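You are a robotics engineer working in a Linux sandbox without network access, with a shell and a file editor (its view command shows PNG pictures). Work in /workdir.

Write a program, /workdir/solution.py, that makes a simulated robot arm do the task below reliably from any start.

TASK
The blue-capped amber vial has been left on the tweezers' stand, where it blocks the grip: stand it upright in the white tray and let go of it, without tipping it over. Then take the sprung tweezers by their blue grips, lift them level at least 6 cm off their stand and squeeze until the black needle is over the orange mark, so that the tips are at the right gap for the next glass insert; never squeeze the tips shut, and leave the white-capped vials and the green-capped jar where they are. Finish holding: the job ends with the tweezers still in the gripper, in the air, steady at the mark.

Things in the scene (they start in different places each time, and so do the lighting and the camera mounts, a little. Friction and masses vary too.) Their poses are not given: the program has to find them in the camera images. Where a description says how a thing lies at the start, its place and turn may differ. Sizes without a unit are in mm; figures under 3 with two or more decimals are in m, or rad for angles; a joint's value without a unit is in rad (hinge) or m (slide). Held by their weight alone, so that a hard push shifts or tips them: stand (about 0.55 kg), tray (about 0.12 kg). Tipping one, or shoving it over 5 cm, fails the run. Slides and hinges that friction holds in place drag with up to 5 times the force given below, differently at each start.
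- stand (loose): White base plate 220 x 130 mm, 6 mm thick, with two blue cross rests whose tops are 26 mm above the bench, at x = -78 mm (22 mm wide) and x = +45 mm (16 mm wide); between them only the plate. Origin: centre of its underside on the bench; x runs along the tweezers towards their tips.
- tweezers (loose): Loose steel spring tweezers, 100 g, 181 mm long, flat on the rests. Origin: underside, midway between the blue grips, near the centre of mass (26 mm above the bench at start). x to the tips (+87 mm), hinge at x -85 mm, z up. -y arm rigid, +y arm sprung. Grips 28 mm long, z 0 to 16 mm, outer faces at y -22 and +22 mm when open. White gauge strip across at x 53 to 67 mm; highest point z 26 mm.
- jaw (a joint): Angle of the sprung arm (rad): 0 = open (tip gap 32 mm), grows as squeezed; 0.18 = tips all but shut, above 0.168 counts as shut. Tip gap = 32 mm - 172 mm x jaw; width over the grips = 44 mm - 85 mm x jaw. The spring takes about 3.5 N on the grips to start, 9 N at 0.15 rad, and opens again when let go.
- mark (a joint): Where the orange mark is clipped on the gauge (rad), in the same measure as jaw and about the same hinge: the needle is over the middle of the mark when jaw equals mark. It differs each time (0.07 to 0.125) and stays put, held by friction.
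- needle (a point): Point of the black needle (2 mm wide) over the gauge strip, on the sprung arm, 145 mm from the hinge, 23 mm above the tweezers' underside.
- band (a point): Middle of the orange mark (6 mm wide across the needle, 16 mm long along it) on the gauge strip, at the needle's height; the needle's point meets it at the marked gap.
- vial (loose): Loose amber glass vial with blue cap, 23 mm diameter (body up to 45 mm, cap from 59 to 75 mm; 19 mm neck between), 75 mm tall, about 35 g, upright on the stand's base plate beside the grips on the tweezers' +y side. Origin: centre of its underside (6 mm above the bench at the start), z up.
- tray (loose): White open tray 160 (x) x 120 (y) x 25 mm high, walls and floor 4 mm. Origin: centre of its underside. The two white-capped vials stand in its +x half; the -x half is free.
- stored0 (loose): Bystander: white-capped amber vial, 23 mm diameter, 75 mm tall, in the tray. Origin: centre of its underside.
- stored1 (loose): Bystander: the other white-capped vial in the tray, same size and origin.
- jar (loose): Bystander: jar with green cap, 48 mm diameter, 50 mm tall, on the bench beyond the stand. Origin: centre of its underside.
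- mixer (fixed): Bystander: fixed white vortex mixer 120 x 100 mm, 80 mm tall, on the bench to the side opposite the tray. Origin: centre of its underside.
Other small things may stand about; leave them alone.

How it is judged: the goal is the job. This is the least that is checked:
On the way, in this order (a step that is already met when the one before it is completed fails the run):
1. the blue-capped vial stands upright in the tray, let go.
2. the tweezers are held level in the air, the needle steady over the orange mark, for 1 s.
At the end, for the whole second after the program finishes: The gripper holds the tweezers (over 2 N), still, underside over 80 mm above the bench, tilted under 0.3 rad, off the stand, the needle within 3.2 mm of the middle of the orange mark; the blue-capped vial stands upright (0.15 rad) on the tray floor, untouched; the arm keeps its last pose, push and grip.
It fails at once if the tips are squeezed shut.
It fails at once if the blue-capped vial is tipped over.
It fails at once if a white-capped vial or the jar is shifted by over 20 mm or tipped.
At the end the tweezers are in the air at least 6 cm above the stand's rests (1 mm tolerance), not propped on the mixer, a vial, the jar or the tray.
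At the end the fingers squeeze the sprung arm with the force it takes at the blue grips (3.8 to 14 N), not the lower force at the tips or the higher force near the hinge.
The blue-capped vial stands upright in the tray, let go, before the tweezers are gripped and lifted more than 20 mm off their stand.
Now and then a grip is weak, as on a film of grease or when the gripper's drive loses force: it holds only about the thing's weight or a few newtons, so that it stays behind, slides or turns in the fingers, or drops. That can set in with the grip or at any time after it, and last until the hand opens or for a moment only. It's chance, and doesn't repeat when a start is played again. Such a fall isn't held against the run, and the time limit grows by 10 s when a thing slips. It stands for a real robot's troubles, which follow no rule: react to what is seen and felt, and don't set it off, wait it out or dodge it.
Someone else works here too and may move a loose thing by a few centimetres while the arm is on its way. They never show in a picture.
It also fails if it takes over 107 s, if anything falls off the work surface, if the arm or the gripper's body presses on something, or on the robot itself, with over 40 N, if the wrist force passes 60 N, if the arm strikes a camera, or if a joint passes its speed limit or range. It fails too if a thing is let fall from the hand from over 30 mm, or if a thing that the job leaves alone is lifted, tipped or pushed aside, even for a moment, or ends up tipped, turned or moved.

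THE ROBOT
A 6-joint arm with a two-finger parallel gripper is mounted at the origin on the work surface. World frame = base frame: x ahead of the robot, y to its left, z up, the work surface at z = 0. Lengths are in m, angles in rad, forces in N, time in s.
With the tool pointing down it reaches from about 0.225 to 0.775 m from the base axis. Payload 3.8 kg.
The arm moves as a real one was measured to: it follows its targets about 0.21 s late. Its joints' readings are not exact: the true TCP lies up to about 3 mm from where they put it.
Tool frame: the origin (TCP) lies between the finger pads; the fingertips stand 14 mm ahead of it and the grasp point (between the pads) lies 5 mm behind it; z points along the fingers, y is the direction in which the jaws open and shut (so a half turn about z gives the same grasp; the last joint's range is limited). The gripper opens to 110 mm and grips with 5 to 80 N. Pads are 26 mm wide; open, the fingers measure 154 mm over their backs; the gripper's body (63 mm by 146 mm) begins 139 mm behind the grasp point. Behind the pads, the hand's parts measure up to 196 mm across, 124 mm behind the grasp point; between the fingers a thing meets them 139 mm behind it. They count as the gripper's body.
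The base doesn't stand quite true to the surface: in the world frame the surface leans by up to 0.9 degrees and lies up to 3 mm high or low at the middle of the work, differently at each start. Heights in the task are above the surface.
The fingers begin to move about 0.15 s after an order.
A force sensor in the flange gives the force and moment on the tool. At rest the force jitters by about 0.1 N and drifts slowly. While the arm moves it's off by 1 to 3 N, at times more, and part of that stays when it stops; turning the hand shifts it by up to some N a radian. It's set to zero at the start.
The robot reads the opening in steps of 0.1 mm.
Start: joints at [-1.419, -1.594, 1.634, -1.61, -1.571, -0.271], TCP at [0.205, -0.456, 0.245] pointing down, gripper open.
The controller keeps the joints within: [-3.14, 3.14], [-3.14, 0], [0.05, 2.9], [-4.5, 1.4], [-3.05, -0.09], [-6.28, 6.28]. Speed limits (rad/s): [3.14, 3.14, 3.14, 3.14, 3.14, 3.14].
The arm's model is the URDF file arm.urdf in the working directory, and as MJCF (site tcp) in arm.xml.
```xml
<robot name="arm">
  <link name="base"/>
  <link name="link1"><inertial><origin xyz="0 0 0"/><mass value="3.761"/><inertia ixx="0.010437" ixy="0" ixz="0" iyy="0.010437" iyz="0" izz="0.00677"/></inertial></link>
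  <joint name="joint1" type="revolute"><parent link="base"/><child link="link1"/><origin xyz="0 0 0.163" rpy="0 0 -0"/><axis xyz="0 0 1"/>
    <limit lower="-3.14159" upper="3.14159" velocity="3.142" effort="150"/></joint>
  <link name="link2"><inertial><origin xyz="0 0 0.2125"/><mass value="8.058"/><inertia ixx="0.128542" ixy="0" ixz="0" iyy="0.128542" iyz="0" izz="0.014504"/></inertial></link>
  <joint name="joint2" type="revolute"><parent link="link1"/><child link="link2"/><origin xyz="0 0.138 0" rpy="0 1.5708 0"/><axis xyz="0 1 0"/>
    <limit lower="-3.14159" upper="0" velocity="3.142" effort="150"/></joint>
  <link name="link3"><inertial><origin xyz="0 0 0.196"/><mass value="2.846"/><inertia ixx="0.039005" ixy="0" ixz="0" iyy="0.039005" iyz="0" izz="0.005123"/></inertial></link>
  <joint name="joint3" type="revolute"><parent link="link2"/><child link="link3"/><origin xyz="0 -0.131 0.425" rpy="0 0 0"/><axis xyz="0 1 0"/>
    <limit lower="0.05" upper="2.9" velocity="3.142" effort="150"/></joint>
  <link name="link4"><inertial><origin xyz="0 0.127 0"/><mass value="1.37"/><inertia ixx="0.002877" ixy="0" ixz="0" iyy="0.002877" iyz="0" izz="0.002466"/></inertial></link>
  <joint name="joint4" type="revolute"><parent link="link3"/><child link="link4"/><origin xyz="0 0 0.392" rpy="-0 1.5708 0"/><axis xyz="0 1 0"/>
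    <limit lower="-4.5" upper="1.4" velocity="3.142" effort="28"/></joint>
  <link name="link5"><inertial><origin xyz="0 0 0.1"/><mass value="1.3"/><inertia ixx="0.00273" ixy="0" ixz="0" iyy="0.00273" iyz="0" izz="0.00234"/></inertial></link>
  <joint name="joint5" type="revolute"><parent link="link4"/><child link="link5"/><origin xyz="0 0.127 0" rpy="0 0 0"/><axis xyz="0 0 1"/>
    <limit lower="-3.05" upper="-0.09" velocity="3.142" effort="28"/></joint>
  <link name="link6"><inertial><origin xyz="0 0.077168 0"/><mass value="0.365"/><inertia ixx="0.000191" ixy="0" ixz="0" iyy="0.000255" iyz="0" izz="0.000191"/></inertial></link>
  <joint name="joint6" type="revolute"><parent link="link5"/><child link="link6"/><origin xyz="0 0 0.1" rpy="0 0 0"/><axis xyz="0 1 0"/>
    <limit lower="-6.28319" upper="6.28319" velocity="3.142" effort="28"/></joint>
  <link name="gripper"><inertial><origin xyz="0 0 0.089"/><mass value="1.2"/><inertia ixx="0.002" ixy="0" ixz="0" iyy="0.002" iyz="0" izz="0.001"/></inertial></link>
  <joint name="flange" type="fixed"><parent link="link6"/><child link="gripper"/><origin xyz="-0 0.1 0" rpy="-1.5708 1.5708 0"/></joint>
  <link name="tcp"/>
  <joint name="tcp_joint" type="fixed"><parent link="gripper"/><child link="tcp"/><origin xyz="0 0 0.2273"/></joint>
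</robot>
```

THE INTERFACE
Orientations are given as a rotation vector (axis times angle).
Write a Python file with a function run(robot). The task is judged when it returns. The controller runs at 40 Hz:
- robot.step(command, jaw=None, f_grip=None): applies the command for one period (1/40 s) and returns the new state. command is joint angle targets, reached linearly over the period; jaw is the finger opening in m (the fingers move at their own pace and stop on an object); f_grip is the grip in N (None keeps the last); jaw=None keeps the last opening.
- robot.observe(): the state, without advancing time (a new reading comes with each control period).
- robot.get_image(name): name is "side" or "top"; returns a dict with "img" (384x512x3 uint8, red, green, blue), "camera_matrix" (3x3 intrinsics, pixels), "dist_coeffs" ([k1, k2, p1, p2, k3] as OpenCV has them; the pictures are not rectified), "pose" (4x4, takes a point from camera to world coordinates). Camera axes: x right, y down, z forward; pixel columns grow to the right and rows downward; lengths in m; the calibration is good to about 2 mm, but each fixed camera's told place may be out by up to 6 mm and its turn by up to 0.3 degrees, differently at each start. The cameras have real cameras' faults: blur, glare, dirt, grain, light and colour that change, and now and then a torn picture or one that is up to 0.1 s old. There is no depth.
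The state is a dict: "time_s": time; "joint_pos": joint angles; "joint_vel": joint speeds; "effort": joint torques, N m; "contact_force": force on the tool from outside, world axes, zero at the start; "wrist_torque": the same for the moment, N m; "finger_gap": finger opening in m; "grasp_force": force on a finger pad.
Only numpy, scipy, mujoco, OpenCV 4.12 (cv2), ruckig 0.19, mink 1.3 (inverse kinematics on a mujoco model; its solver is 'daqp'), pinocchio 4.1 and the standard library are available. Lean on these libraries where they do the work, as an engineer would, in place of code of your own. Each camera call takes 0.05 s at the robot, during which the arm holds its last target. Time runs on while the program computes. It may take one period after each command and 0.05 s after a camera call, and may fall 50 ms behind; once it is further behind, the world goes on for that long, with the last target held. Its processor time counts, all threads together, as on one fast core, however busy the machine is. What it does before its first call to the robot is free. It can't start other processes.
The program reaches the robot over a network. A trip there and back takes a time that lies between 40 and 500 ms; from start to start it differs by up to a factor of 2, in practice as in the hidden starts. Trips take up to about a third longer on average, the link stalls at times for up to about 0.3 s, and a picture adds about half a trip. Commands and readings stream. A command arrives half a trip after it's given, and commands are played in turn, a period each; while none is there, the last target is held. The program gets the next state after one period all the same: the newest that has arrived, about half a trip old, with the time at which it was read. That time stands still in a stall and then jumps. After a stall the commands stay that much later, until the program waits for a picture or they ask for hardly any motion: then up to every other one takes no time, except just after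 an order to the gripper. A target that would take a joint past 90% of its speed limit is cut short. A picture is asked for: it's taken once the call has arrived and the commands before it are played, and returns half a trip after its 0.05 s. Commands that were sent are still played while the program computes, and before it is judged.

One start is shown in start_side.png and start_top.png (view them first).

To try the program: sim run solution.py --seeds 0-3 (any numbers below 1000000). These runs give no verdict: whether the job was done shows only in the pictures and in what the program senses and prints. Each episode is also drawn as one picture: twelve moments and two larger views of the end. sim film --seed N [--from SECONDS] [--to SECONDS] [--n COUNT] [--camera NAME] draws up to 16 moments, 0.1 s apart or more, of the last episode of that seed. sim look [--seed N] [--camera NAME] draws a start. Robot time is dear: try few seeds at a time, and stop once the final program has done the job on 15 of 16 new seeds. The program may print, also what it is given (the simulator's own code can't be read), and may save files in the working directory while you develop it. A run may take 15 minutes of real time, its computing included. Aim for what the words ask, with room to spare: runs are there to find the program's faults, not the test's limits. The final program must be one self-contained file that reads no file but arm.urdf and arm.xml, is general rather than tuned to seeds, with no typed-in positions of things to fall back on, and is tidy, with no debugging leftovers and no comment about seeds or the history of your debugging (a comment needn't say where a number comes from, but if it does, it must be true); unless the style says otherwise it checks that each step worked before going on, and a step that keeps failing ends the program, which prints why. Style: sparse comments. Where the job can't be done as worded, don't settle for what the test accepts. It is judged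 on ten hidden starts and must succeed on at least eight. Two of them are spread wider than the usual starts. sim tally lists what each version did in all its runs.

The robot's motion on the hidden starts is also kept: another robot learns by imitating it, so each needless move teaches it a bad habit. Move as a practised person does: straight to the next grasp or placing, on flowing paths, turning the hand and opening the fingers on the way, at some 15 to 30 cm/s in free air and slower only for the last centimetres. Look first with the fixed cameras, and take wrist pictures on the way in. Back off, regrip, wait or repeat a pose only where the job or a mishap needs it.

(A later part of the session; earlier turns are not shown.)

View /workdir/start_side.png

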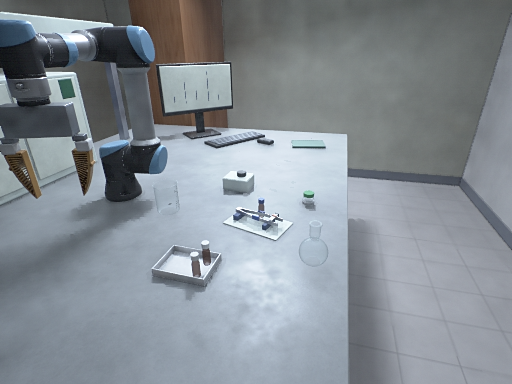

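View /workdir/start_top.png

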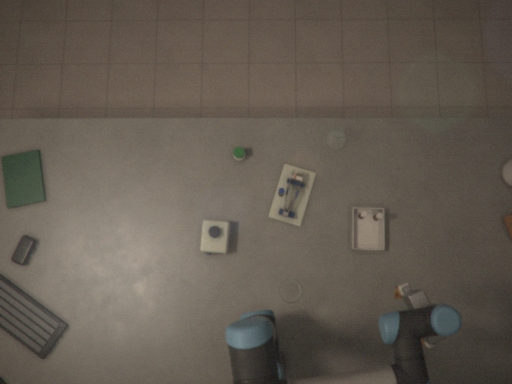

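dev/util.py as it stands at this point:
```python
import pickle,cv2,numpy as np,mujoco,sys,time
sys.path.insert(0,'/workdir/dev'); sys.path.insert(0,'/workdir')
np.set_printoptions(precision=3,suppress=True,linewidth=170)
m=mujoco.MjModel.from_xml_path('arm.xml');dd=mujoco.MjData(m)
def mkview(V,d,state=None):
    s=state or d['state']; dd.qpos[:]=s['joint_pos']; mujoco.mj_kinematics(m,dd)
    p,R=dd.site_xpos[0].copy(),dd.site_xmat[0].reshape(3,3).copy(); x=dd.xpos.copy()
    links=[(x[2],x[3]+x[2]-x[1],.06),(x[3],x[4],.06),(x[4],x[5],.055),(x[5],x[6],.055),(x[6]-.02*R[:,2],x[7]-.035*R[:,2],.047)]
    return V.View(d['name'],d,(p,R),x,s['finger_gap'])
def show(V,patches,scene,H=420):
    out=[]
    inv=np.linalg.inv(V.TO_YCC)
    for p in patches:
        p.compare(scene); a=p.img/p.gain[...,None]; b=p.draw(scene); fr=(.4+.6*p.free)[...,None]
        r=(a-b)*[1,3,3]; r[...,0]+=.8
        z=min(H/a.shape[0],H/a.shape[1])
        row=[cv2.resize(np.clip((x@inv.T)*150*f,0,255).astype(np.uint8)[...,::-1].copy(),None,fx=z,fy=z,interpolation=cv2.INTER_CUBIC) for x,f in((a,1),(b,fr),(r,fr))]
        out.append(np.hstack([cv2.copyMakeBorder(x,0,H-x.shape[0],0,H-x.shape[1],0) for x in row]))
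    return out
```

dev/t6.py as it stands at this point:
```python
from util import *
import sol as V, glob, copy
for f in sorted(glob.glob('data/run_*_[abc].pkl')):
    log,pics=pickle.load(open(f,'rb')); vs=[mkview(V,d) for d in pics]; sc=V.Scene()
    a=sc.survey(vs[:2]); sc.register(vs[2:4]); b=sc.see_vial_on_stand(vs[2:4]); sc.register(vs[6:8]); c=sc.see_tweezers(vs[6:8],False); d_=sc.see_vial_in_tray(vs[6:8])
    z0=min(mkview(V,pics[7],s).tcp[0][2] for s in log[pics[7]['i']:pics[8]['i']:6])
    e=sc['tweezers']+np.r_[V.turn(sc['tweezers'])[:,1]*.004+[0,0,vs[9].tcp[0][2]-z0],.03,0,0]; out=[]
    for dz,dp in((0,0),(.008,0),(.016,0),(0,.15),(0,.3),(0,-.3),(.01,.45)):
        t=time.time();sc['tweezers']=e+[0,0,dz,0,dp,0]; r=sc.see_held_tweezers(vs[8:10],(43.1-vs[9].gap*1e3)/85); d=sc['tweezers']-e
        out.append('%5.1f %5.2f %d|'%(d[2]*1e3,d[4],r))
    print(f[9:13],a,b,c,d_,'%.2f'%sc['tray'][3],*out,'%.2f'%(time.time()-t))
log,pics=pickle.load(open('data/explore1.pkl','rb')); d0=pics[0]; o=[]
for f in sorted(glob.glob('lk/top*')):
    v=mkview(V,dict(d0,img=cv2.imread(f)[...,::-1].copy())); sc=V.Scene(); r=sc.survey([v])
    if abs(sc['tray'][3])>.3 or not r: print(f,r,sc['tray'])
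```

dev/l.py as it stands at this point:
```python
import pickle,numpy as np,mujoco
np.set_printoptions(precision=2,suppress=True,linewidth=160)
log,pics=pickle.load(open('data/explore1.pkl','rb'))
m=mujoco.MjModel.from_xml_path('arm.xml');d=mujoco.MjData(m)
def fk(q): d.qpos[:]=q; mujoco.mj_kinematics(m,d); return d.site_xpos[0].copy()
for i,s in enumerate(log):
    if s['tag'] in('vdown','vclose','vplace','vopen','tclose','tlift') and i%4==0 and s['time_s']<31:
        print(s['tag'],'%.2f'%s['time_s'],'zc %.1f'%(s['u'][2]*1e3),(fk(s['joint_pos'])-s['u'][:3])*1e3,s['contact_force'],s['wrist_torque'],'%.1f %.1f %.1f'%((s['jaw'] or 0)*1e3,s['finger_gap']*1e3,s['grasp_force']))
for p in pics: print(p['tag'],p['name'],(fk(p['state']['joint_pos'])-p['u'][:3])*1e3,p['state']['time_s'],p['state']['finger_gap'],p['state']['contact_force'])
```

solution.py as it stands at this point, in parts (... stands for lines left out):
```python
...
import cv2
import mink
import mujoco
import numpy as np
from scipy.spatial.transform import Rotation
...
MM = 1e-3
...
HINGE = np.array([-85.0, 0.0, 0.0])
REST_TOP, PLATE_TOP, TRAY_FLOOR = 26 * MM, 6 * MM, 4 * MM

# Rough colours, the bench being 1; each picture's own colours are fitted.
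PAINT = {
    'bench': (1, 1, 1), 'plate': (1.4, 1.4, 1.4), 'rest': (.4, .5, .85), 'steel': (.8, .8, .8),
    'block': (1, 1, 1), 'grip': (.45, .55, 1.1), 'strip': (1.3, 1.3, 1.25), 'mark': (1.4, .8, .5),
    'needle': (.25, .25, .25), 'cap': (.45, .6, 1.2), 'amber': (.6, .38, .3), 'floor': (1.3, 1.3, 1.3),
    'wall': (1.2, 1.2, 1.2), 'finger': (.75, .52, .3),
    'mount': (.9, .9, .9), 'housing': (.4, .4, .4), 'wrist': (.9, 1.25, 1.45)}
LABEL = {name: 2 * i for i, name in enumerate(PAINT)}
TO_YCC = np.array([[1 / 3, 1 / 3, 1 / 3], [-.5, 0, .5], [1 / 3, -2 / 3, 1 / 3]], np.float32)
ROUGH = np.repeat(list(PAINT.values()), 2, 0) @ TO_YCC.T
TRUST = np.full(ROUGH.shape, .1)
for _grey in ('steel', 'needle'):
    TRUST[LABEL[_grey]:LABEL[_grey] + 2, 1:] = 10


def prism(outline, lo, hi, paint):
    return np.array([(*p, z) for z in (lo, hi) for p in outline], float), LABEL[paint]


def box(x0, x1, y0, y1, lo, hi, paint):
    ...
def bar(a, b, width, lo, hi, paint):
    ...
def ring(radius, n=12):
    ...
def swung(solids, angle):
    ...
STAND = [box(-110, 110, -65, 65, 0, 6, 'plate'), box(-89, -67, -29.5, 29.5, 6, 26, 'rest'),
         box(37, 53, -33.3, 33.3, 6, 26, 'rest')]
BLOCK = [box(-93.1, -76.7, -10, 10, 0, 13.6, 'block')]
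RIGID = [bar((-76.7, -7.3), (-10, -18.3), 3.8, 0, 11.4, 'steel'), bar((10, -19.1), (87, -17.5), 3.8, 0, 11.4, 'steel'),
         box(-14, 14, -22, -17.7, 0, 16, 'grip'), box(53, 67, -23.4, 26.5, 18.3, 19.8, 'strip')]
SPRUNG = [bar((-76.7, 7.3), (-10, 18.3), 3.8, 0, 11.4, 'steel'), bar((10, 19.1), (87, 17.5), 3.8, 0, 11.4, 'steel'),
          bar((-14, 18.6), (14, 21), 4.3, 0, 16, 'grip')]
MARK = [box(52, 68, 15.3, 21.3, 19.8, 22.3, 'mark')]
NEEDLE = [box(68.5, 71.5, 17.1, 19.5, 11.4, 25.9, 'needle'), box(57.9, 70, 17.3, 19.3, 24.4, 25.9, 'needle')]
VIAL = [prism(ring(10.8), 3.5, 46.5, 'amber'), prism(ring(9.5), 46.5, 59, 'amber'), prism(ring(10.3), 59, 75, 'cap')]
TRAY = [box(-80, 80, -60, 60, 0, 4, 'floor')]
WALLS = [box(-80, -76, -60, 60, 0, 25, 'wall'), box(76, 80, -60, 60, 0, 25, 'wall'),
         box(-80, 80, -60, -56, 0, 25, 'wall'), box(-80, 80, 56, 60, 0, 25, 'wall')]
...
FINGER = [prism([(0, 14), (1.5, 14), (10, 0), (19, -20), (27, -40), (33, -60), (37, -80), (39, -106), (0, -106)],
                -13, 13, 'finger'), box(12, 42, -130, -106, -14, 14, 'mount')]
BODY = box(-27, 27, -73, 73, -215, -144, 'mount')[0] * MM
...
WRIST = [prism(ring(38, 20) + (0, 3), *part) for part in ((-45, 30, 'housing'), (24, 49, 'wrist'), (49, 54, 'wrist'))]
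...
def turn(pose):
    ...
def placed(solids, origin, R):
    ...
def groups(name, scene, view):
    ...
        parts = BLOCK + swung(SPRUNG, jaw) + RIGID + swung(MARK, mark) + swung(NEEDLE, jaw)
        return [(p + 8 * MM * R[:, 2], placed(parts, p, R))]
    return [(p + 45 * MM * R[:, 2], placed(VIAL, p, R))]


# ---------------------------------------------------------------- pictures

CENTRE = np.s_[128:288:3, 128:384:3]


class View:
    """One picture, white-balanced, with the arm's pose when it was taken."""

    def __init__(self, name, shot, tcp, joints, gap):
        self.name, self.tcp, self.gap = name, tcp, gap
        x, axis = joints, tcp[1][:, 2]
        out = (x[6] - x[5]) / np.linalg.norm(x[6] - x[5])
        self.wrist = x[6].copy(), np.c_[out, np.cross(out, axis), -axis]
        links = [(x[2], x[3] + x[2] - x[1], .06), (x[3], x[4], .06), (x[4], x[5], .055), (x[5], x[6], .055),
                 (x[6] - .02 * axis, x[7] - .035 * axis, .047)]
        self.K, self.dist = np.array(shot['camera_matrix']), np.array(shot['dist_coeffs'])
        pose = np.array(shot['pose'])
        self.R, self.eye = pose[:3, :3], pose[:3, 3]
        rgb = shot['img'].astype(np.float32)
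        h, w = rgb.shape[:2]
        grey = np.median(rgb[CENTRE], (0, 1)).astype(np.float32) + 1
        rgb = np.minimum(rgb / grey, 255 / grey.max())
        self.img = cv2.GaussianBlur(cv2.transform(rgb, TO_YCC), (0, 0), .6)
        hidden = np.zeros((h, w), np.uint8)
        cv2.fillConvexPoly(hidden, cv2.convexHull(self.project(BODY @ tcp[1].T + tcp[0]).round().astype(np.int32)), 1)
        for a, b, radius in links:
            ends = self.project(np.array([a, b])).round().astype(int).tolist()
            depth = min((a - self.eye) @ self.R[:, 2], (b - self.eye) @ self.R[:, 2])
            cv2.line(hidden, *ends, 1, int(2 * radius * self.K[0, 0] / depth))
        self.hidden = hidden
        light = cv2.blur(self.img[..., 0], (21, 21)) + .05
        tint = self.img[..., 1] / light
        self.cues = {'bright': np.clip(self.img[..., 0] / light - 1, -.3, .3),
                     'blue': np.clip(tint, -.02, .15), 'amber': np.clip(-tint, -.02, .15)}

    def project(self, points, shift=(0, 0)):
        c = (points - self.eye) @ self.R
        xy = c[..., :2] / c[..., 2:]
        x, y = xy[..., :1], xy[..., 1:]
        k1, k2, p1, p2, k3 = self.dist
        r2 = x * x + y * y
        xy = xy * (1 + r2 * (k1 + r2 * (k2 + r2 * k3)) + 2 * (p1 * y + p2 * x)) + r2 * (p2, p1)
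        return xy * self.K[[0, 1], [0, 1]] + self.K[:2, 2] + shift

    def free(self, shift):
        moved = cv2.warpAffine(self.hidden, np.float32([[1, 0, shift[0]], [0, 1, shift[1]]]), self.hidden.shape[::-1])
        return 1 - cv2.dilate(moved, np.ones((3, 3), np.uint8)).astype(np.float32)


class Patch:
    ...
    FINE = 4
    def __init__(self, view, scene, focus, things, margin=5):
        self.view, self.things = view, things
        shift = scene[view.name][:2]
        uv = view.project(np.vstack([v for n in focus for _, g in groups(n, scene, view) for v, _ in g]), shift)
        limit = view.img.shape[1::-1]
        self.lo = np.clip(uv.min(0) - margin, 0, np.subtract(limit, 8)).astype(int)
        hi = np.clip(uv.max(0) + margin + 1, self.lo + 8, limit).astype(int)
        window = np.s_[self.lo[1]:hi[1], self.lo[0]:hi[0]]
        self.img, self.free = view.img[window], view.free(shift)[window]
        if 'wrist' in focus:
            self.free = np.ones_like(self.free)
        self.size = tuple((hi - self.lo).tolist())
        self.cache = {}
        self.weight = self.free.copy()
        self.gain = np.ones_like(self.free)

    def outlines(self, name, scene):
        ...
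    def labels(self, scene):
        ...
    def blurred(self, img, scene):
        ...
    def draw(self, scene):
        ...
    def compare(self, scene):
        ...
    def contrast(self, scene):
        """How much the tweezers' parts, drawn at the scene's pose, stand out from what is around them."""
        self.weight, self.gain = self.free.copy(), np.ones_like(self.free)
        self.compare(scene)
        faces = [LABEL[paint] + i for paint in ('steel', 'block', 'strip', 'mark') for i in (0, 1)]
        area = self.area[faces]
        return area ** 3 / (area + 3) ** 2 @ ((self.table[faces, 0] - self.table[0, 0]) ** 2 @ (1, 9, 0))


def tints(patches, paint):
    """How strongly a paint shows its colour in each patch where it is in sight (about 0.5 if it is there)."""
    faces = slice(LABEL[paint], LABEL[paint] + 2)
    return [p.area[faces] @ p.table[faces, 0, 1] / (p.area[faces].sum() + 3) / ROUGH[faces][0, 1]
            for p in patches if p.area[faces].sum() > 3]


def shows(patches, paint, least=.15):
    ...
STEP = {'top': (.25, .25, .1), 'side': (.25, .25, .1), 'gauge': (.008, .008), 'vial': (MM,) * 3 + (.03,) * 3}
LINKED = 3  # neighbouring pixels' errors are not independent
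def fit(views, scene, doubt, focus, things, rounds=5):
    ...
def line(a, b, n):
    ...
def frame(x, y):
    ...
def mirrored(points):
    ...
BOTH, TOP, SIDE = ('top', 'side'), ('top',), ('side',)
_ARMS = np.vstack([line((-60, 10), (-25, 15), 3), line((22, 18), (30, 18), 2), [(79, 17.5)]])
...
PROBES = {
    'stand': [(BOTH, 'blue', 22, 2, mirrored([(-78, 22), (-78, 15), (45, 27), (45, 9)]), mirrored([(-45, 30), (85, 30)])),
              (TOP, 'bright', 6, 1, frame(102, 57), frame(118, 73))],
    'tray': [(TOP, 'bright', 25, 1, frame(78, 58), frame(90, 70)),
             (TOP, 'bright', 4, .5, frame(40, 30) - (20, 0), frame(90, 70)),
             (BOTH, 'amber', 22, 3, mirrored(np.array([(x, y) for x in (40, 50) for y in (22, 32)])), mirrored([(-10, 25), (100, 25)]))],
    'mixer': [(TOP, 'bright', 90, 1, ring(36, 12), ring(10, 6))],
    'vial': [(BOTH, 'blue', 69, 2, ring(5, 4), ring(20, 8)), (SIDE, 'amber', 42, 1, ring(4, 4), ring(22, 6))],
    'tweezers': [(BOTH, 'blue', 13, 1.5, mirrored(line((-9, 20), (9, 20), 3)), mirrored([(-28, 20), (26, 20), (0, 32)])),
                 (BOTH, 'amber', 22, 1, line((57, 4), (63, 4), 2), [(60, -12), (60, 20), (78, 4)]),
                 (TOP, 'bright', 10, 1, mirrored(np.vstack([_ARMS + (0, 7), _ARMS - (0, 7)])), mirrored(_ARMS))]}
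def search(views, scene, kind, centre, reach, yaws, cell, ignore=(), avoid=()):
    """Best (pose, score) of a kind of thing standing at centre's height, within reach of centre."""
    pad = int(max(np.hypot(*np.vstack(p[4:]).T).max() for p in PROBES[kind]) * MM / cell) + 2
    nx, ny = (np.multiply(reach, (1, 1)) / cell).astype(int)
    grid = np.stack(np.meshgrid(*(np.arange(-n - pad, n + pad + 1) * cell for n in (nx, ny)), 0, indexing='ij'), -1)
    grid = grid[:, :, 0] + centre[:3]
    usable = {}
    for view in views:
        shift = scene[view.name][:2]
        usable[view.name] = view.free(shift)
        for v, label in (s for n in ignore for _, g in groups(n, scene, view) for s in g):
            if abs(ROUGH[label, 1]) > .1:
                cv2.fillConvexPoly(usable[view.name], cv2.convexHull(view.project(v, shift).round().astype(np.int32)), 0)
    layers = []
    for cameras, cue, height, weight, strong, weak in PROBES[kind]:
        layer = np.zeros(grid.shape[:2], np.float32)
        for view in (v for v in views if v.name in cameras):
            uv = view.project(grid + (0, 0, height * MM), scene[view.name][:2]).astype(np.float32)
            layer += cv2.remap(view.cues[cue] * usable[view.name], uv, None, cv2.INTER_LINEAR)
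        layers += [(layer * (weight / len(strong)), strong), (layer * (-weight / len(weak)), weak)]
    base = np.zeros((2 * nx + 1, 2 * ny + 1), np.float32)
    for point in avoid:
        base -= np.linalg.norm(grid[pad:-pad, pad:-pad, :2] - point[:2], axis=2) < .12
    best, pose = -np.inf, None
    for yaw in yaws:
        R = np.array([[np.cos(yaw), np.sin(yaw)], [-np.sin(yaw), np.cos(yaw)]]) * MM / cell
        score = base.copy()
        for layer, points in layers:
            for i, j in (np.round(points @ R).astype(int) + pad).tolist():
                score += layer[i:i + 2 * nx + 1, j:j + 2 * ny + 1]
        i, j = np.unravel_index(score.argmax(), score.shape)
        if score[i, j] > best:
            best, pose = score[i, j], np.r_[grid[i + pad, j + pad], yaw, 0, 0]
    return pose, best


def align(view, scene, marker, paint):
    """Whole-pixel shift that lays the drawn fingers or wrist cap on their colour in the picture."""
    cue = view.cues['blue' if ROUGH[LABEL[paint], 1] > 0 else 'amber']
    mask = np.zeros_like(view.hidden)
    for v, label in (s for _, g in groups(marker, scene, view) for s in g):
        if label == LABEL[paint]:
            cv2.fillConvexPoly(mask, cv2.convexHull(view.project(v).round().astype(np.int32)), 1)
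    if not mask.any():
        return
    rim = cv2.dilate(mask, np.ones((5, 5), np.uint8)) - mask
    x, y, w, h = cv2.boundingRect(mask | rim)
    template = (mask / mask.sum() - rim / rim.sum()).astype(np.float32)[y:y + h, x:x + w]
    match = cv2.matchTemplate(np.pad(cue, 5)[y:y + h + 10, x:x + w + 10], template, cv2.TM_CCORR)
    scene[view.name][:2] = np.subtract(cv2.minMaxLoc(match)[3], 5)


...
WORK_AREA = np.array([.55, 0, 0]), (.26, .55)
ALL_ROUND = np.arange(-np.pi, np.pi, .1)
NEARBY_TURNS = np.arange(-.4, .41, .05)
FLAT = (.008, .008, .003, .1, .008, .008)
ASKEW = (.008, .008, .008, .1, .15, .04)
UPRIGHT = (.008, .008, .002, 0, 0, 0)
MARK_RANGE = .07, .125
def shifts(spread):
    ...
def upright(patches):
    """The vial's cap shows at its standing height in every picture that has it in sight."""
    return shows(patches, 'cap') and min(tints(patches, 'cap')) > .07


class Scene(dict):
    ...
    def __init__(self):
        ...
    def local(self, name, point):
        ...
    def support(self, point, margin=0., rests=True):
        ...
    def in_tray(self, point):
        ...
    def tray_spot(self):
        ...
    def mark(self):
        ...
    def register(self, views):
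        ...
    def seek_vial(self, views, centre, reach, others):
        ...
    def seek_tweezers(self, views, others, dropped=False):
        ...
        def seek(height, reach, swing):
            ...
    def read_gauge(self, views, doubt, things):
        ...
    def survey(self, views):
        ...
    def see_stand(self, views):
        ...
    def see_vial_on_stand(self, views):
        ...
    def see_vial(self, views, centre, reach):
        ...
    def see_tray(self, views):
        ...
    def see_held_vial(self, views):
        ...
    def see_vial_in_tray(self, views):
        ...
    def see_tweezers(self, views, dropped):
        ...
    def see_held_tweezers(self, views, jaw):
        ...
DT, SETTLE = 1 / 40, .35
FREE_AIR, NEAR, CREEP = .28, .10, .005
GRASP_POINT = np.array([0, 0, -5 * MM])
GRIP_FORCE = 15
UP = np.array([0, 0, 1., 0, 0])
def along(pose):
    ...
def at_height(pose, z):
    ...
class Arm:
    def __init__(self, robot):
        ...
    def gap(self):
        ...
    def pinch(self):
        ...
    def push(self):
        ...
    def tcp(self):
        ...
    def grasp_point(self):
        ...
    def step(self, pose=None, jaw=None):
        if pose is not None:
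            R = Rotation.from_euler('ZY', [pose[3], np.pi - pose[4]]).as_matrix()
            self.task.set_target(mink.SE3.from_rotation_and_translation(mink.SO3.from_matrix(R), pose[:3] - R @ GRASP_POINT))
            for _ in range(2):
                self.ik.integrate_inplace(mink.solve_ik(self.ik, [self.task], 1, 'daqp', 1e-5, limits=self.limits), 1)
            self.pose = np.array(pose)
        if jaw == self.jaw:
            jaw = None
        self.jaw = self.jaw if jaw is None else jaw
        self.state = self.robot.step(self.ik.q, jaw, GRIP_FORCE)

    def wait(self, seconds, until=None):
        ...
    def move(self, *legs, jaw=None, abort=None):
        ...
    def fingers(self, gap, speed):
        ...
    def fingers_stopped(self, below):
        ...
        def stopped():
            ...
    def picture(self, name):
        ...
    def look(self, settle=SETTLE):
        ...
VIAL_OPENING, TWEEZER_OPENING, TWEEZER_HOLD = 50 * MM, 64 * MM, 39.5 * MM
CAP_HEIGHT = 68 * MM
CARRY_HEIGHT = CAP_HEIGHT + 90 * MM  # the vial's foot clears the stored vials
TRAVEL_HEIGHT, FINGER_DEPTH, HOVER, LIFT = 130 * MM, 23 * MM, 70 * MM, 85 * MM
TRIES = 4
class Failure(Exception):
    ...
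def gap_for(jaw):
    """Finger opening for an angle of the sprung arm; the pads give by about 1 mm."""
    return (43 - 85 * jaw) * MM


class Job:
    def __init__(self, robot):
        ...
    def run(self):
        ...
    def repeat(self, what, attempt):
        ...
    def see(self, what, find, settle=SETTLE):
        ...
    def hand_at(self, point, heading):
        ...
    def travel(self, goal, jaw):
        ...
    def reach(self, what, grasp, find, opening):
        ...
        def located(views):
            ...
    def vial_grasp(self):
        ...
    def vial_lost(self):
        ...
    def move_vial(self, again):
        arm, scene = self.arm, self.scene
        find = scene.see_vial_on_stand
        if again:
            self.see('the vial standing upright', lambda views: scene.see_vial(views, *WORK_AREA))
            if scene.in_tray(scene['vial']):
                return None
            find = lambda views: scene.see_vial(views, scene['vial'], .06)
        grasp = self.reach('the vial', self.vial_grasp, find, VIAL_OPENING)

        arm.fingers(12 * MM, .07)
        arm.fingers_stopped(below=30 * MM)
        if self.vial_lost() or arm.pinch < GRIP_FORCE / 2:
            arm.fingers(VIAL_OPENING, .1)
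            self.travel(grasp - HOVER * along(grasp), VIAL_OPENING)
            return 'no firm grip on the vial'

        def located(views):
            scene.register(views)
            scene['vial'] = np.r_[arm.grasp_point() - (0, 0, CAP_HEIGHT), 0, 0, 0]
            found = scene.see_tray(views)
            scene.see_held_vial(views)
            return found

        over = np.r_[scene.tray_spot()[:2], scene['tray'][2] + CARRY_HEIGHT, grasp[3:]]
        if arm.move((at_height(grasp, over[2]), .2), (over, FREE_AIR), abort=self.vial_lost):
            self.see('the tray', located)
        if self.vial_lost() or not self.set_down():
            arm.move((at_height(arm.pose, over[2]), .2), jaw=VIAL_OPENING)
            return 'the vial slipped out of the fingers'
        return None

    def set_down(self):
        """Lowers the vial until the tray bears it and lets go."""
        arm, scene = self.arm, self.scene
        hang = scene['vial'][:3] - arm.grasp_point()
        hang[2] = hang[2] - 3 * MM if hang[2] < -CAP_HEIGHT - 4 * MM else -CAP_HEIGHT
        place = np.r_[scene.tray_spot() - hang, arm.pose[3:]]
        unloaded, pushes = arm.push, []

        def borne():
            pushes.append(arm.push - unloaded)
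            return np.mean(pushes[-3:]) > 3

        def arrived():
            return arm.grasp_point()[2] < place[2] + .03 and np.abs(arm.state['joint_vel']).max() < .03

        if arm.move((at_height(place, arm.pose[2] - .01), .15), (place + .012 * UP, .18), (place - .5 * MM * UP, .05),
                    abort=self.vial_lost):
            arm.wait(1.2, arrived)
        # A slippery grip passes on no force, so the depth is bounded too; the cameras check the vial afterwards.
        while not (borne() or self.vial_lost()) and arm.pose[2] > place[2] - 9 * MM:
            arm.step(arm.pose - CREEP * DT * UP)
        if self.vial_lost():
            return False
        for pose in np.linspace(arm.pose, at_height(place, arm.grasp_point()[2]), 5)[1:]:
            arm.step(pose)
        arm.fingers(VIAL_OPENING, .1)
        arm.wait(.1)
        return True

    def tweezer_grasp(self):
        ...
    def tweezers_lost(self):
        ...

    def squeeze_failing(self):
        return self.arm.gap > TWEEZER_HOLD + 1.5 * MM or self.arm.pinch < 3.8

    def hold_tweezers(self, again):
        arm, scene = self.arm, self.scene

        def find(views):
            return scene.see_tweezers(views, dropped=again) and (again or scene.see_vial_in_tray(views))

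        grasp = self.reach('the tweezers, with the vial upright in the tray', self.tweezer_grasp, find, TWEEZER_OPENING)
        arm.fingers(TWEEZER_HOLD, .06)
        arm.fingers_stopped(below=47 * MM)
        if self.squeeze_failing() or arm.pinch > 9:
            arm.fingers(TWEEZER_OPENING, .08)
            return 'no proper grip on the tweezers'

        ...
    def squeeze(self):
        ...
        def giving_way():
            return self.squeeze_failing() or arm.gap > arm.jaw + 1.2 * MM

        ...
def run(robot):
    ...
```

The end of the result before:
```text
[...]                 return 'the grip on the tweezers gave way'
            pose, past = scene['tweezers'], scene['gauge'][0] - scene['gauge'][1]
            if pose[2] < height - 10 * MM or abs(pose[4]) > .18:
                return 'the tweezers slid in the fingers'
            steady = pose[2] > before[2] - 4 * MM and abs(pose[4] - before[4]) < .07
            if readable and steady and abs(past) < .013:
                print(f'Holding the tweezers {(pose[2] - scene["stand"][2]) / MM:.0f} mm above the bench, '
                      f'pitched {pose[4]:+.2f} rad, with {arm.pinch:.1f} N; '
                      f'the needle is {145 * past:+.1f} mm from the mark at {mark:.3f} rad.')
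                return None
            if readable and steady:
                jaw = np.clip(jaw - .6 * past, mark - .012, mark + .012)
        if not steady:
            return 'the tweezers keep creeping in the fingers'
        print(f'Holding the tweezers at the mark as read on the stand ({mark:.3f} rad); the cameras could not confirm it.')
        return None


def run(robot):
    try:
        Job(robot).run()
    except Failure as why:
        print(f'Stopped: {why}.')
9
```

```bash
cd /workdir; python - <<'E'
s=open('solution.py').read()
def R(a,b):
    global s
    assert s.count(a)==1,(a,s.count(a)); s=s.replace(a,b)
R("""    'wall': (1.2, 1.2, 1.2), 'finger': (.75, .52, .3),
    'mount': (.9, .9, .9), 'housing': (.4, .4, .4), 'wrist': (.9, 1.25, 1.45)}
LABEL = {name: 2 * i for i, name in enumerate(PAINT)}
""","""    'wall': (1.2, 1.2, 1.2), 'finger': (.75, .52, .3), 'mount': (.9, .9, .9), 'housing': (.4, .4, .4),
    'wrist': (.9, 1.25, 1.45)}
LABEL = {name: 2 * i for i, name in enumerate(PAINT)}  # a prism's end face; the next label is its sides
""")
R("""TRUST = np.full(ROUGH.shape, .1)
for _grey in ('steel', 'needle'):
    TRUST[LABEL[_grey]:LABEL[_grey] + 2, 1:] = 10
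""","""TRUST = np.repeat([(.1, 10, 10) if name in ('steel', 'needle') else (.1, .1, .1) for name in PAINT], 2, 0)
""")
R("def tints(patches, paint):","def tints(patches, paint, pixels=3):")
R("p.area[faces].sum() > 3]","p.area[faces].sum() > pixels]")
R("""    \"\"\"The vial's cap shows at its standing height in every picture that has it in sight.\"\"\"
    return shows(patches, 'cap') and min(tints(patches, 'cap')) > .07""","""    \"\"\"The vial's cap shows at its standing height in every picture that has most of it in sight.\"\"\"
    return shows(patches, 'cap') and all(tint > .07 for tint in tints(patches, 'cap', pixels=15))""")
R("""        self.cache = {}
        self.weight = self.free.copy()
        self.gain = np.ones_like(self.free)
""","""        self.weight, self.gain = self.free.copy(), np.ones_like(self.free)
        self.cache, self.table, self.area = {}, None, None
""")
R("""        x, axis = joints, tcp[1][:, 2]
        out = (x[6] - x[5]) / np.linalg.norm(x[6] - x[5])
        self.wrist = x[6].copy(), np.c_[out, np.cross(out, axis), -axis]
        links = [(x[2], x[3] + x[2] - x[1], .06), (x[3], x[4], .06), (x[4], x[5], .055), (x[5], x[6], .055),
                 (x[6] - .02 * axis, x[7] - .035 * axis, .047)]
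        self.K,""","""        self.K,""")
i=s.index("        rgb = shot['img'].astype"); j=s.index("    def project(")
s=s[:i]+'''
        rgb = shot['img'].astype(np.float32)
        grey = np.median(rgb[CENTRE], (0, 1)).astype(np.float32) + 1
        rgb = np.minimum(rgb / grey, 255 / grey.max())
        self.img = cv2.GaussianBlur(cv2.transform(rgb, TO_YCC), (0, 0), .6)
        light = cv2.blur(self.img[..., 0], (21, 21)) + .05
        tint = self.img[..., 1] / light
        self.cues = {'bright': np.clip(self.img[..., 0] / light - 1, -.3, .3),
                     'blue': np.clip(tint, -.02, .15), 'amber': np.clip(-tint, -.02, .15)}

        _, base, shoulder, elbow, wrist1, wrist2, wrist3, flange = joints.copy()
        axis, out = tcp[1][:, 2], (wrist3 - wrist2) / np.linalg.norm(wrist3 - wrist2)
        self.wrist = wrist3, np.c_[out, np.cross(out, axis), -axis]
        self.hidden = np.zeros(rgb.shape[:2], np.uint8)
        fill(self.hidden, self.project(BODY @ tcp[1].T + tcp[0]), 1)
        for a, b, radius in [(shoulder, elbow + shoulder - base, .06), (elbow, wrist1, .065), (wrist1, wrist2, .055),
                             (wrist2, wrist3, .055), (wrist3 - .02 * axis, flange - .035 * axis, .047)]:
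            ends = self.project(np.array([a, b])).round().astype(int).tolist()
            depth = min((a - self.eye) @ self.R[:, 2], (b - self.eye) @ self.R[:, 2])
            cv2.line(self.hidden, *ends, 1, int(2 * radius * self.K[0, 0] / depth))

'''+s[j:]
R("""CENTRE = np.s_[128:288:3, 128:384:3]
""","""CENTRE = np.s_[128:288:3, 128:384:3]


def fill(mask, pixels, value):
    cv2.fillConvexPoly(mask, cv2.convexHull(pixels.round().astype(np.int32)), value)
""")
R("cv2.fillConvexPoly(usable[view.name], cv2.convexHull(view.project(v, shift).round().astype(np.int32)), 0)","fill(usable[view.name], view.project(v, shift), 0)")
R("cv2.fillConvexPoly(mask, cv2.convexHull(view.project(v).round().astype(np.int32)), 1)","fill(mask, view.project(v), 1)")
R("""        moved = cv2.warpAffine(self.hidden, np.float32([[1, 0, shift[0]], [0, 1, shift[1]]]), self.hidden.shape[::-1])""","""        \"\"\"1 where the arm doesn't hide the scene.\"\"\"
        moved = cv2.warpAffine(self.hidden, np.c_[np.eye(2), shift], self.hidden.shape[::-1])""")
R("""            self.task.set_target(mink.SE3.from_rotation_and_translation(mink.SO3.from_matrix(R), pose[:3] - R @ GRASP_POINT))
""","""            tcp = pose[:3] - R @ GRASP_POINT
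            self.task.set_target(mink.SE3.from_rotation_and_translation(mink.SO3.from_matrix(R), tcp))
""")
R("Finger opening for an angle of the sprung arm; the pads give by about 1 mm.","Finger opening for an angle of the sprung arm: 1 mm under the width over the grips.")
R("arm.jaw + 1.2 * MM","arm.jaw + .9 * MM")
R("(0, 0, CAP_HEIGHT), 0, 0, 0]\n","(0, 0, CAP_HEIGHT), grasp[3], 0, 0]\n")
R("""            find = lambda views: scene.see_vial(views, scene['vial'], .06)
""","")
R("""        find = scene.see_vial_on_stand
        if again:""","""
        def find(views):
            return scene.see_vial(views, scene['vial'], .06) if again else scene.see_vial_on_stand(views)

        if again:""")
R("""        hang[2] = hang[2] - 3 * MM if hang[2] < -CAP_HEIGHT - 4 * MM else -CAP_HEIGHT
""","""        slid = hang[2] < -CAP_HEIGHT - 4 * MM
        hang[2] = hang[2] - 3 * MM if slid else -CAP_HEIGHT
""")
open('solution.py','w').write(s)
E
awk 'length>120 {print FNR": "$0}' solution.py; sed -n '/coarse search/,/- arm$/p' solution.py
```

```text
317:     'stand': [(BOTH, 'blue', 22, 2, mirrored([(-78, 22), (-78, 15), (45, 27), (45, 9)]), mirrored([(-45, 30), (85, 30)])),
321:              (BOTH, 'amber', 22, 3, mirrored(np.array([(x, y) for x in (40, 50) for y in (22, 32)])), mirrored([(-10, 25), (100, 25)]))],
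324:     'tweezers': [(BOTH, 'blue', 13, 1.5, mirrored(line((-9, 20), (9, 20), 3)), mirrored([(-28, 20), (26, 20), (0, 32)])),
405:         super().__init__(top=np.array([0, 0, 1.25]), side=np.array([0, 0, .7]), gauge=np.array([0, np.mean(MARK_RANGE)]))
456:             found += [(pose, score / 1.15) for pose, score in (seek(z, .09, 1.6) for z in (REST_TOP, 16 * MM, PLATE_TOP))]
505:         self['tray'], score = search(views, self, 'tray', self['tray'], .07, self['tray'][3] + NEARBY_TURNS, .003, others)
884:         print(f'Holding the tweezers at the mark as read on the stand ({mark:.3f} rad); the cameras could not confirm it.')
# ---------------------------------------------------------------- coarse search

def line(a, b, n):
    return np.linspace(a, b, n)


def frame(x, y):
    return np.vstack([line((-.8 * x, s * y), (.8 * x, s * y), 5) for s in (-1, 1)]
                     + [line((s * x, -.7 * y), (s * x, .7 * y), 3) for s in (-1, 1)])


def mirrored(points):
    return np.vstack([points, points * np.array([1, -1])])


BOTH, TOP, SIDE = ('top', 'side'), ('top',), ('side',)
_ARMS = np.vstack([line((-60, 10), (-25, 15), 3), line((22, 18), (30, 18), 2), [(79, 17.5)]])
# Probes: cameras, cue, height (mm), weight, points where the cue is strong, points where it is not.
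PROBES = {
    'stand': [(BOTH, 'blue', 22, 2, mirrored([(-78, 22), (-78, 15), (45, 27), (45, 9)]), mirrored([(-45, 30), (85, 30)])),
              (TOP, 'bright', 6, 1, frame(102, 57), frame(118, 73))],
    'tray': [(TOP, 'bright', 25, 1, frame(78, 58), frame(90, 70)),
             (TOP, 'bright', 4, .5, frame(40, 30) - (20, 0), frame(90, 70)),
             (BOTH, 'amber', 22, 3, mirrored(np.array([(x, y) for x in (40, 50) for y in (22, 32)])), mirrored([(-10, 25), (100, 25)]))],
    'mixer': [(TOP, 'bright', 90, 1, ring(36, 12), ring(10, 6))],
    'vial': [(BOTH, 'blue', 69, 2, ring(5, 4), ring(20, 8)), (SIDE, 'amber', 42, 1, ring(4, 4), ring(22, 6))],
    'tweezers': [(BOTH, 'blue', 13, 1.5, mirrored(line((-9, 20), (9, 20), 3)), mirrored([(-28, 20), (26, 20), (0, 32)])),
                 (BOTH, 'amber', 22, 1, line((57, 4), (63, 4), 2), [(60, -12), (60, 20), (78, 4)]),
                 (TOP, 'bright', 10, 1, mirrored(np.vstack([_ARMS + (0, 7), _ARMS - (0, 7)])), mirrored(_ARMS))]}


def search(views, scene, kind, centre, reach, yaws, cell, ignore=(), avoid=()):
    """Best (pose, score) of a kind of thing standing at centre's height, within reach of centre."""
    pad = int(max(np.hypot(*np.vstack(p[4:]).T).max() for p in PROBES[kind]) * MM / cell) + 2
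    nx, ny = (np.multiply(reach, (1, 1)) / cell).astype(int)
    grid = np.stack(np.meshgrid(*(np.arange(-n - pad, n + pad + 1) * cell for n in (nx, ny)), 0, indexing='ij'), -1)
    grid = grid[:, :, 0] + centre[:3]
    usable = {}
    for view in views:
        shift = scene[view.name][:2]
        usable[view.name] = view.free(shift)
        for v, label in (s for n in ignore for _, g in groups(n, scene, view) for s in g):
            if abs(ROUGH[label, 1]) > .1:
                fill(usable[view.name], view.project(v, shift), 0)
    layers = []
    for cameras, cue, height, weight, strong, weak in PROBES[kind]:
        layer = np.zeros(grid.shape[:2], np.float32)
        for view in (v for v in views if v.name in cameras):
            uv = view.project(grid + (0, 0, height * MM), scene[view.name][:2]).astype(np.float32)
            layer += cv2.remap(view.cues[cue] * usable[view.name], uv, None, cv2.INTER_LINEAR)
        layers += [(layer * (weight / len(strong)), strong), (layer * (-weight / len(weak)), weak)]
    base = np.zeros((2 * nx + 1, 2 * ny + 1), np.float32)
    for point in avoid:
        base -= np.linalg.norm(grid[pad:-pad, pad:-pad, :2] - point[:2], axis=2) < .12
    best, pose = -np.inf, None
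    for yaw in yaws:
        R = np.array([[np.cos(yaw), np.sin(yaw)], [-np.sin(yaw), np.cos(yaw)]]) * MM / cell
        score = base.copy()
        for layer, points in layers:
            for i, j in (np.round(points @ R).astype(int) + pad).tolist():
                score += layer[i:i + 2 * nx + 1, j:j + 2 * ny + 1]
        i, j = np.unravel_index(score.argmax(), score.shape)
        if score[i, j] > best:
            best, pose = score[i, j], np.r_[grid[i + pad, j + pad], yaw, 0, 0]
    return pose, best


def align(view, scene, marker, paint):
    """Whole-pixel shift that lays the drawn fingers or wrist cap on their colour in the picture."""
    cue = view.cues['blue' if ROUGH[LABEL[paint], 1] > 0 else 'amber']
    mask = np.zeros_like(view.hidden)
    for v, label in (s for _, g in groups(marker, scene, view) for s in g):
        if label == LABEL[paint]:
            fill(mask, view.project(v), 1)
    if not mask.any():
        return
    rim = cv2.dilate(mask, np.ones((5, 5), np.uint8)) - mask
    x, y, w, h = cv2.boundingRect(mask | rim)
    template = (mask / mask.sum() - rim / rim.sum()).astype(np.float32)[y:y + h, x:x + w]
    match = cv2.matchTemplate(np.pad(cue, 5)[y:y + h + 10, x:x + w + 10], template, cv2.TM_CCORR)
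    scene[view.name][:2] = np.subtract(cv2.minMaxLoc(match)[3], 5)


# ---------------------------------------------------------------- scene

WORK_AREA = np.array([.55, 0, 0]), (.26, .55)
ALL_ROUND = np.arange(-np.pi, np.pi, .1)
NEARBY_TURNS = np.arange(-.4, .41, .05)
FLAT = (.008, .008, .003, .1, .008, .008)
ASKEW = (.008, .008, .008, .1, .15, .04)
UPRIGHT = (.008, .008, .002, 0, 0, 0)
MARK_RANGE = .07, .125


def shifts(spread):
    return {name: (spread, spread, 0) for name in BOTH}


def upright(patches):
    """The vial's cap shows at its standing height in every picture that has most of it in sight."""
    return shows(patches, 'cap') and all(tint > .07 for tint in tints(patches, 'cap', pixels=15))


class Scene(dict):
    """Poses (x, y, z, yaw, pitch, roll), the gauge (jaw, mark) and each camera's (pixel shift, blur)."""

    def __init__(self):
        super().__init__(top=np.array([0, 0, 1.25]), side=np.array([0, 0, .7]), gauge=np.array([0, np.mean(MARK_RANGE)]))
        self.readings, self.registered = [], set()

    def local(self, name, point):
        return (point[:3] - self[name][:3]) @ turn(self[name])

    def support(self, point, margin=0., rests=True):
        """Height of the highest of bench, tray floor, plate and rests within margin of a point."""
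        x, y, _ = self.local('stand', point)
        if rests and abs(y) < .034 + margin and (abs(x + .078) < .011 + margin or abs(x - .045) < .008 + margin):
            return self['stand'][2] + REST_TOP
        if abs(x) < .11 + margin and abs(y) < .065 + margin:
            return self['stand'][2] + PLATE_TOP
        return self['tray'][2] + TRAY_FLOOR if self.in_tray(point) else self['stand'][2]

    def in_tray(self, point):
        return np.all(abs(self.local('tray', point)[:2]) < (.07, .05))

    def tray_spot(self):
        return self['tray'][:3] + turn(self['tray']) @ (-35 * MM, 0, TRAY_FLOOR)

    def mark(self):
        marks, spreads = np.array(self.readings).T
        return np.clip(np.average(marks, weights=spreads ** -2), *MARK_RANGE)

    def register(self, views):
        """Corrects each camera's calibration by what it sees of the arm."""
        for view in views:
            marker, paint = ('wrist', 'wrist') if view.name == 'top' else ('hand', 'finger')
            before = self[view.name].copy()
            if view.name not in self.registered:
                align(view, self, marker, paint)
            if shows(fit([view], self, {view.name: (1, 1, 0)}, [marker], [marker])[0], paint, .2):
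                self.registered.add(view.name)
            else:
                self[view.name] = before

    def seek_vial(self, views, centre, reach, others):
        self['vial'], _ = search(views, self, 'vial', centre, reach, [0], .002 if np.max(reach) < .2 else .004, others)
        self['vial'][2] = self.support(self['vial'], rests=False)

    def seek_tweezers(self, views, others, dropped=False):
        """Returns whether they lie on the rests; if dropped or hard to see there, they are sought all around."""
        stand = self['stand']

        def seek(height, reach, swing):
            yaws = stand[3] + np.arange(-swing, swing, .04)
            return search(views, self, 'tweezers', stand[:3] + (0, 0, height), reach, yaws, .002, others)

        found = [seek(REST_TOP, .05, .5)]
        if dropped or found[0][1] < .2:
            found += [(pose, score / 1.15) for pose, score in (seek(z, .09, 1.6) for z in (REST_TOP, 16 * MM, PLATE_TOP))]
        best = np.argmax([score for _, score in found])
        self['tweezers'] = found[best][0]
        return best == 0 and not dropped

    def read_gauge(self, views, doubt, things):
        self['gauge'][:] = 0, np.mean(MARK_RANGE)
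        patches, spread = fit(views, self, {**doubt, 'stand': FLAT, 'gauge': (0, .02), **shifts(.4)}, things, things)
        if shows(patches, 'mark'):
            self.readings.append((self['gauge'][1], spread['gauge', 1]))
        return patches

    def survey(self, views):
        self.readings.clear()
        self['stand'], stand = search(views[:1], self, 'stand', *WORK_AREA, ALL_ROUND, .008)
        fit(views, self, {'stand': (.01, .01, .002, .1, 0, 0), **shifts(1.3)}, ['stand'], ['stand'])
        mixer, _ = search(views, self, 'mixer', *WORK_AREA, [0], .007, avoid=[self['stand']])
        taken = [self['stand'], mixer, views[0].tcp[0]]
        rough, _ = search(views, self, 'tray', *WORK_AREA, ALL_ROUND, .007, ['hand'], avoid=taken)
        self['tray'], tray = search(views, self, 'tray', rough, .07, ALL_ROUND, .003, ['hand'])
        self.seek_vial(views, self['stand'][:3] + (0, 0, PLATE_TOP), .14, ['stand'])
        self.seek_tweezers(views, ['stand', 'vial'])
        patches = self.read_gauge(views, {'vial': UPRIGHT, 'tweezers': FLAT}, ['stand', 'vial', 'tweezers'])
        return stand > .15 and tray > .25 and upright(patches)

    def see_stand(self, views):
        """Finds the stand again; the tweezers are taken to have gone along with it."""
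        yaw, tweezers = self['stand'][3], self.local('stand', self['tweezers'])
        self['stand'], score = search(views, self, 'stand', self['stand'], .07, yaw + NEARBY_TURNS, .004, ['hand'])
        fit(views, self, {'stand': FLAT}, ['stand'], ['stand', 'hand'], 3)
        self['tweezers'][:3] = self['stand'][:3] + turn(self['stand']) @ tweezers
        self['tweezers'][3] += self['stand'][3] - yaw
        return score > .1

    def see_vial_on_stand(self, views):
        others = ['hand', 'stand', 'tweezers']
        if not self.see_stand(views):
            return False
        self.seek_vial(views, self['stand'][:3] + (0, 0, PLATE_TOP), .14, others)
        doubt = {'vial': UPRIGHT, 'stand': FLAT, **shifts(.4)}
        return upright(fit(views, self, doubt, ['vial', 'hand', 'stand'], others + ['vial'], 4)[0])

    def see_vial(self, views, centre, reach):
        others = ['hand', 'stand', 'tweezers']
        self.seek_vial(views, centre, reach, others)
        return upright(fit(views, self, {'vial': UPRIGHT}, ['vial'], others + ['tray', 'vial'])[0])

    def see_tray(self, views):
        others = ['hand', 'vial']
        self['tray'], score = search(views, self, 'tray', self['tray'], .07, self['tray'][3] + NEARBY_TURNS, .003, others)
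        fit(views, self, {'tray': (.005, .005, .003, .05, 0, 0)}, ['tray'], others + ['tray'], 4)
        return score > .2

    def see_held_vial(self, views):
        fit(views, self, {'vial': (.003, .002, .008, 0, .1, .03)}, ['vial'], ['tray', 'hand', 'vial'], 8)

    def see_vial_in_tray(self, views):
        if not self.see_vial(views, self.tray_spot(), .06):
            return False
        return self.in_tray(self['vial']) or self.see_tray(views) and self.in_tray(self['vial'])

    def see_tweezers(self, views, dropped):
        things = ['hand', 'stand', 'tweezers']
        if not self.see_stand(views):
            return False
        if self.seek_tweezers(views, ['hand', 'stand'], dropped):
            patches = self.read_gauge(views, {'tweezers': FLAT}, things)
        else:
            self['gauge'][0] = 0
            patches, _ = fit(views, self, {'tweezers': ASKEW}, ['tweezers'], things, 10)
        return shows(patches, 'grip') and len(self.readings) > 0

    def see_held_tweezers(self, views, jaw):
        """Finds how the tweezers lie in the fingers and reads the needle; False if the mark doesn't show."""
        self['gauge'][:] = jaw, self.mark()
        things = ['stand', 'tweezers', 'hand']
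        side = Patch(views[1], self, ['tweezers'], things, margin=14)
        slips = [np.array([0, 0, -drop, 0, pitch, 0]) for drop in (0, .011, .022) for pitch in (0, -.2, .2, -.4, .4)]
        scores = [side.contrast({**self, 'tweezers': self['tweezers'] + slip}) for slip in slips]
        if max(scores) > 1.5 * scores[0]:
            self['tweezers'] += slips[np.argmax(scores)]
        fit(views, self, {'tweezers': (.003, .003, .01, .04, .2, .02)}, ['tweezers'], things, 8)
        doubt = {'tweezers': (.002, .002, .002, .02, .02, .01), 'gauge': (.01, .01)}
        return shows(fit(views, self, doubt, ['tweezers'], things, 4)[0], 'mark', .1)


# ---------------------------------------------------------------- arm
```

```bash
cd /workdir; python - <<'E'
s=open('solution.py').read()
def R(a,b):
    global s
    assert s.count(a)==1,(a,s.count(a)); s=s.replace(a,b)
R("(45, 9)]), mirrored([(-45","(45, 9)]),\n               mirrored([(-45")
R("mirrored(np.array([(x, y) for x in (40, 50) for y in (22, 32)])), mirrored","mirrored([(40, 22), (40, 32), (50, 22), (50, 32)]),\n              mirrored")
R("(9, 20), 3)), mirrored([(-28","(9, 20), 3)),\n                  mirrored([(-28")
R("""def line(a, b, n):
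    return np.linspace(a, b, n)


""","")
s=s.replace("line((","np.linspace((").replace("_ARMS","ARMS")
R("""        super().__init__(top=np.array([0, 0, 1.25]), side=np.array([0, 0, .7]), gauge=np.array([0, np.mean(MARK_RANGE)]))
""","""        super().__init__(top=np.array([0, 0, 1.25]), side=np.array([0, 0, .7]), gauge=np.zeros(2))
""")
R("""            found += [(pose, score / 1.15) for pose, score in (seek(z, .09, 1.6) for z in (REST_TOP, 16 * MM, PLATE_TOP))]
""","""            wider = [seek(height, .09, 1.6) for height in (REST_TOP, 16 * MM, PLATE_TOP)]
            found += [(pose, score / 1.15) for pose, score in wider]
""")
R("""        others = ['hand', 'vial']
        self['tray'], score = search(views, self, 'tray', self['tray'], .07, self['tray'][3] + NEARBY_TURNS, .003, others)
""","""        others, yaws = ['hand', 'vial'], self['tray'][3] + NEARBY_TURNS
        self['tray'], score = search(views, self, 'tray', self['tray'], .07, yaws, .003, others)
""")
R("""f'Holding the tweezers at the mark as read on the stand ({mark:.3f} rad); the cameras could not confirm it.')""","""f'Holding the tweezers squeezed to {jaw:.3f} rad for a mark read as {mark:.3f} rad; '
              'the cameras could not confirm the needle.')""")
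R("""        mixer, _ = search(views, self, 'mixer', *WORK_AREA, [0], .007, avoid=[self['stand']])
        taken = [self['stand'], mixer, views[0].tcp[0]]
""","""        taken = [self['stand'], views[0].tcp[0]]
        taken.append(search(views, self, 'mixer', *WORK_AREA, [0], .007, avoid=taken)[0])
""")
open('solution.py','w').write(s)
E
awk 'length>120 {print FNR": "$0}' solution.py; cp solution.py dev/sol.py
cat > dev/t10.py <<'E'
from util import *
import sol as V, glob
log,pics=pickle.load(open('data/explore1.pkl','rb')); d0=pics[0]; o=[]
for f in sorted(glob.glob('lk/top*')):
    v=mkview(V,dict(d0,img=cv2.imread(f)[...,::-1].copy())); sc=V.Scene(); sc.survey([v]); av=[sc['stand'],v.tcp[0]]
    p,a=V.search([v],sc,'mixer',*V.WORK_AREA,[0],.007,avoid=av); b=V.search([v],sc,'mixer',*V.WORK_AREA,[0],.007,avoid=av+[p])[1]; o.append((a,b,abs(sc['tray'][3])))
o=np.array(o); print(o.min(0),o.max(0),(o[:,0]-o[:,1]).min())
E
export OMP_NUM_THREADS=1 OPENBLAS_NUM_THREADS=1; python dev/t10.py; python dev/t6.py | cut -c1-48 | grep -vc "True True True True"
```

```text
[0.444 0.207 0.042] [0.551 0.37  0.142] 0.14263108372688293
1
```

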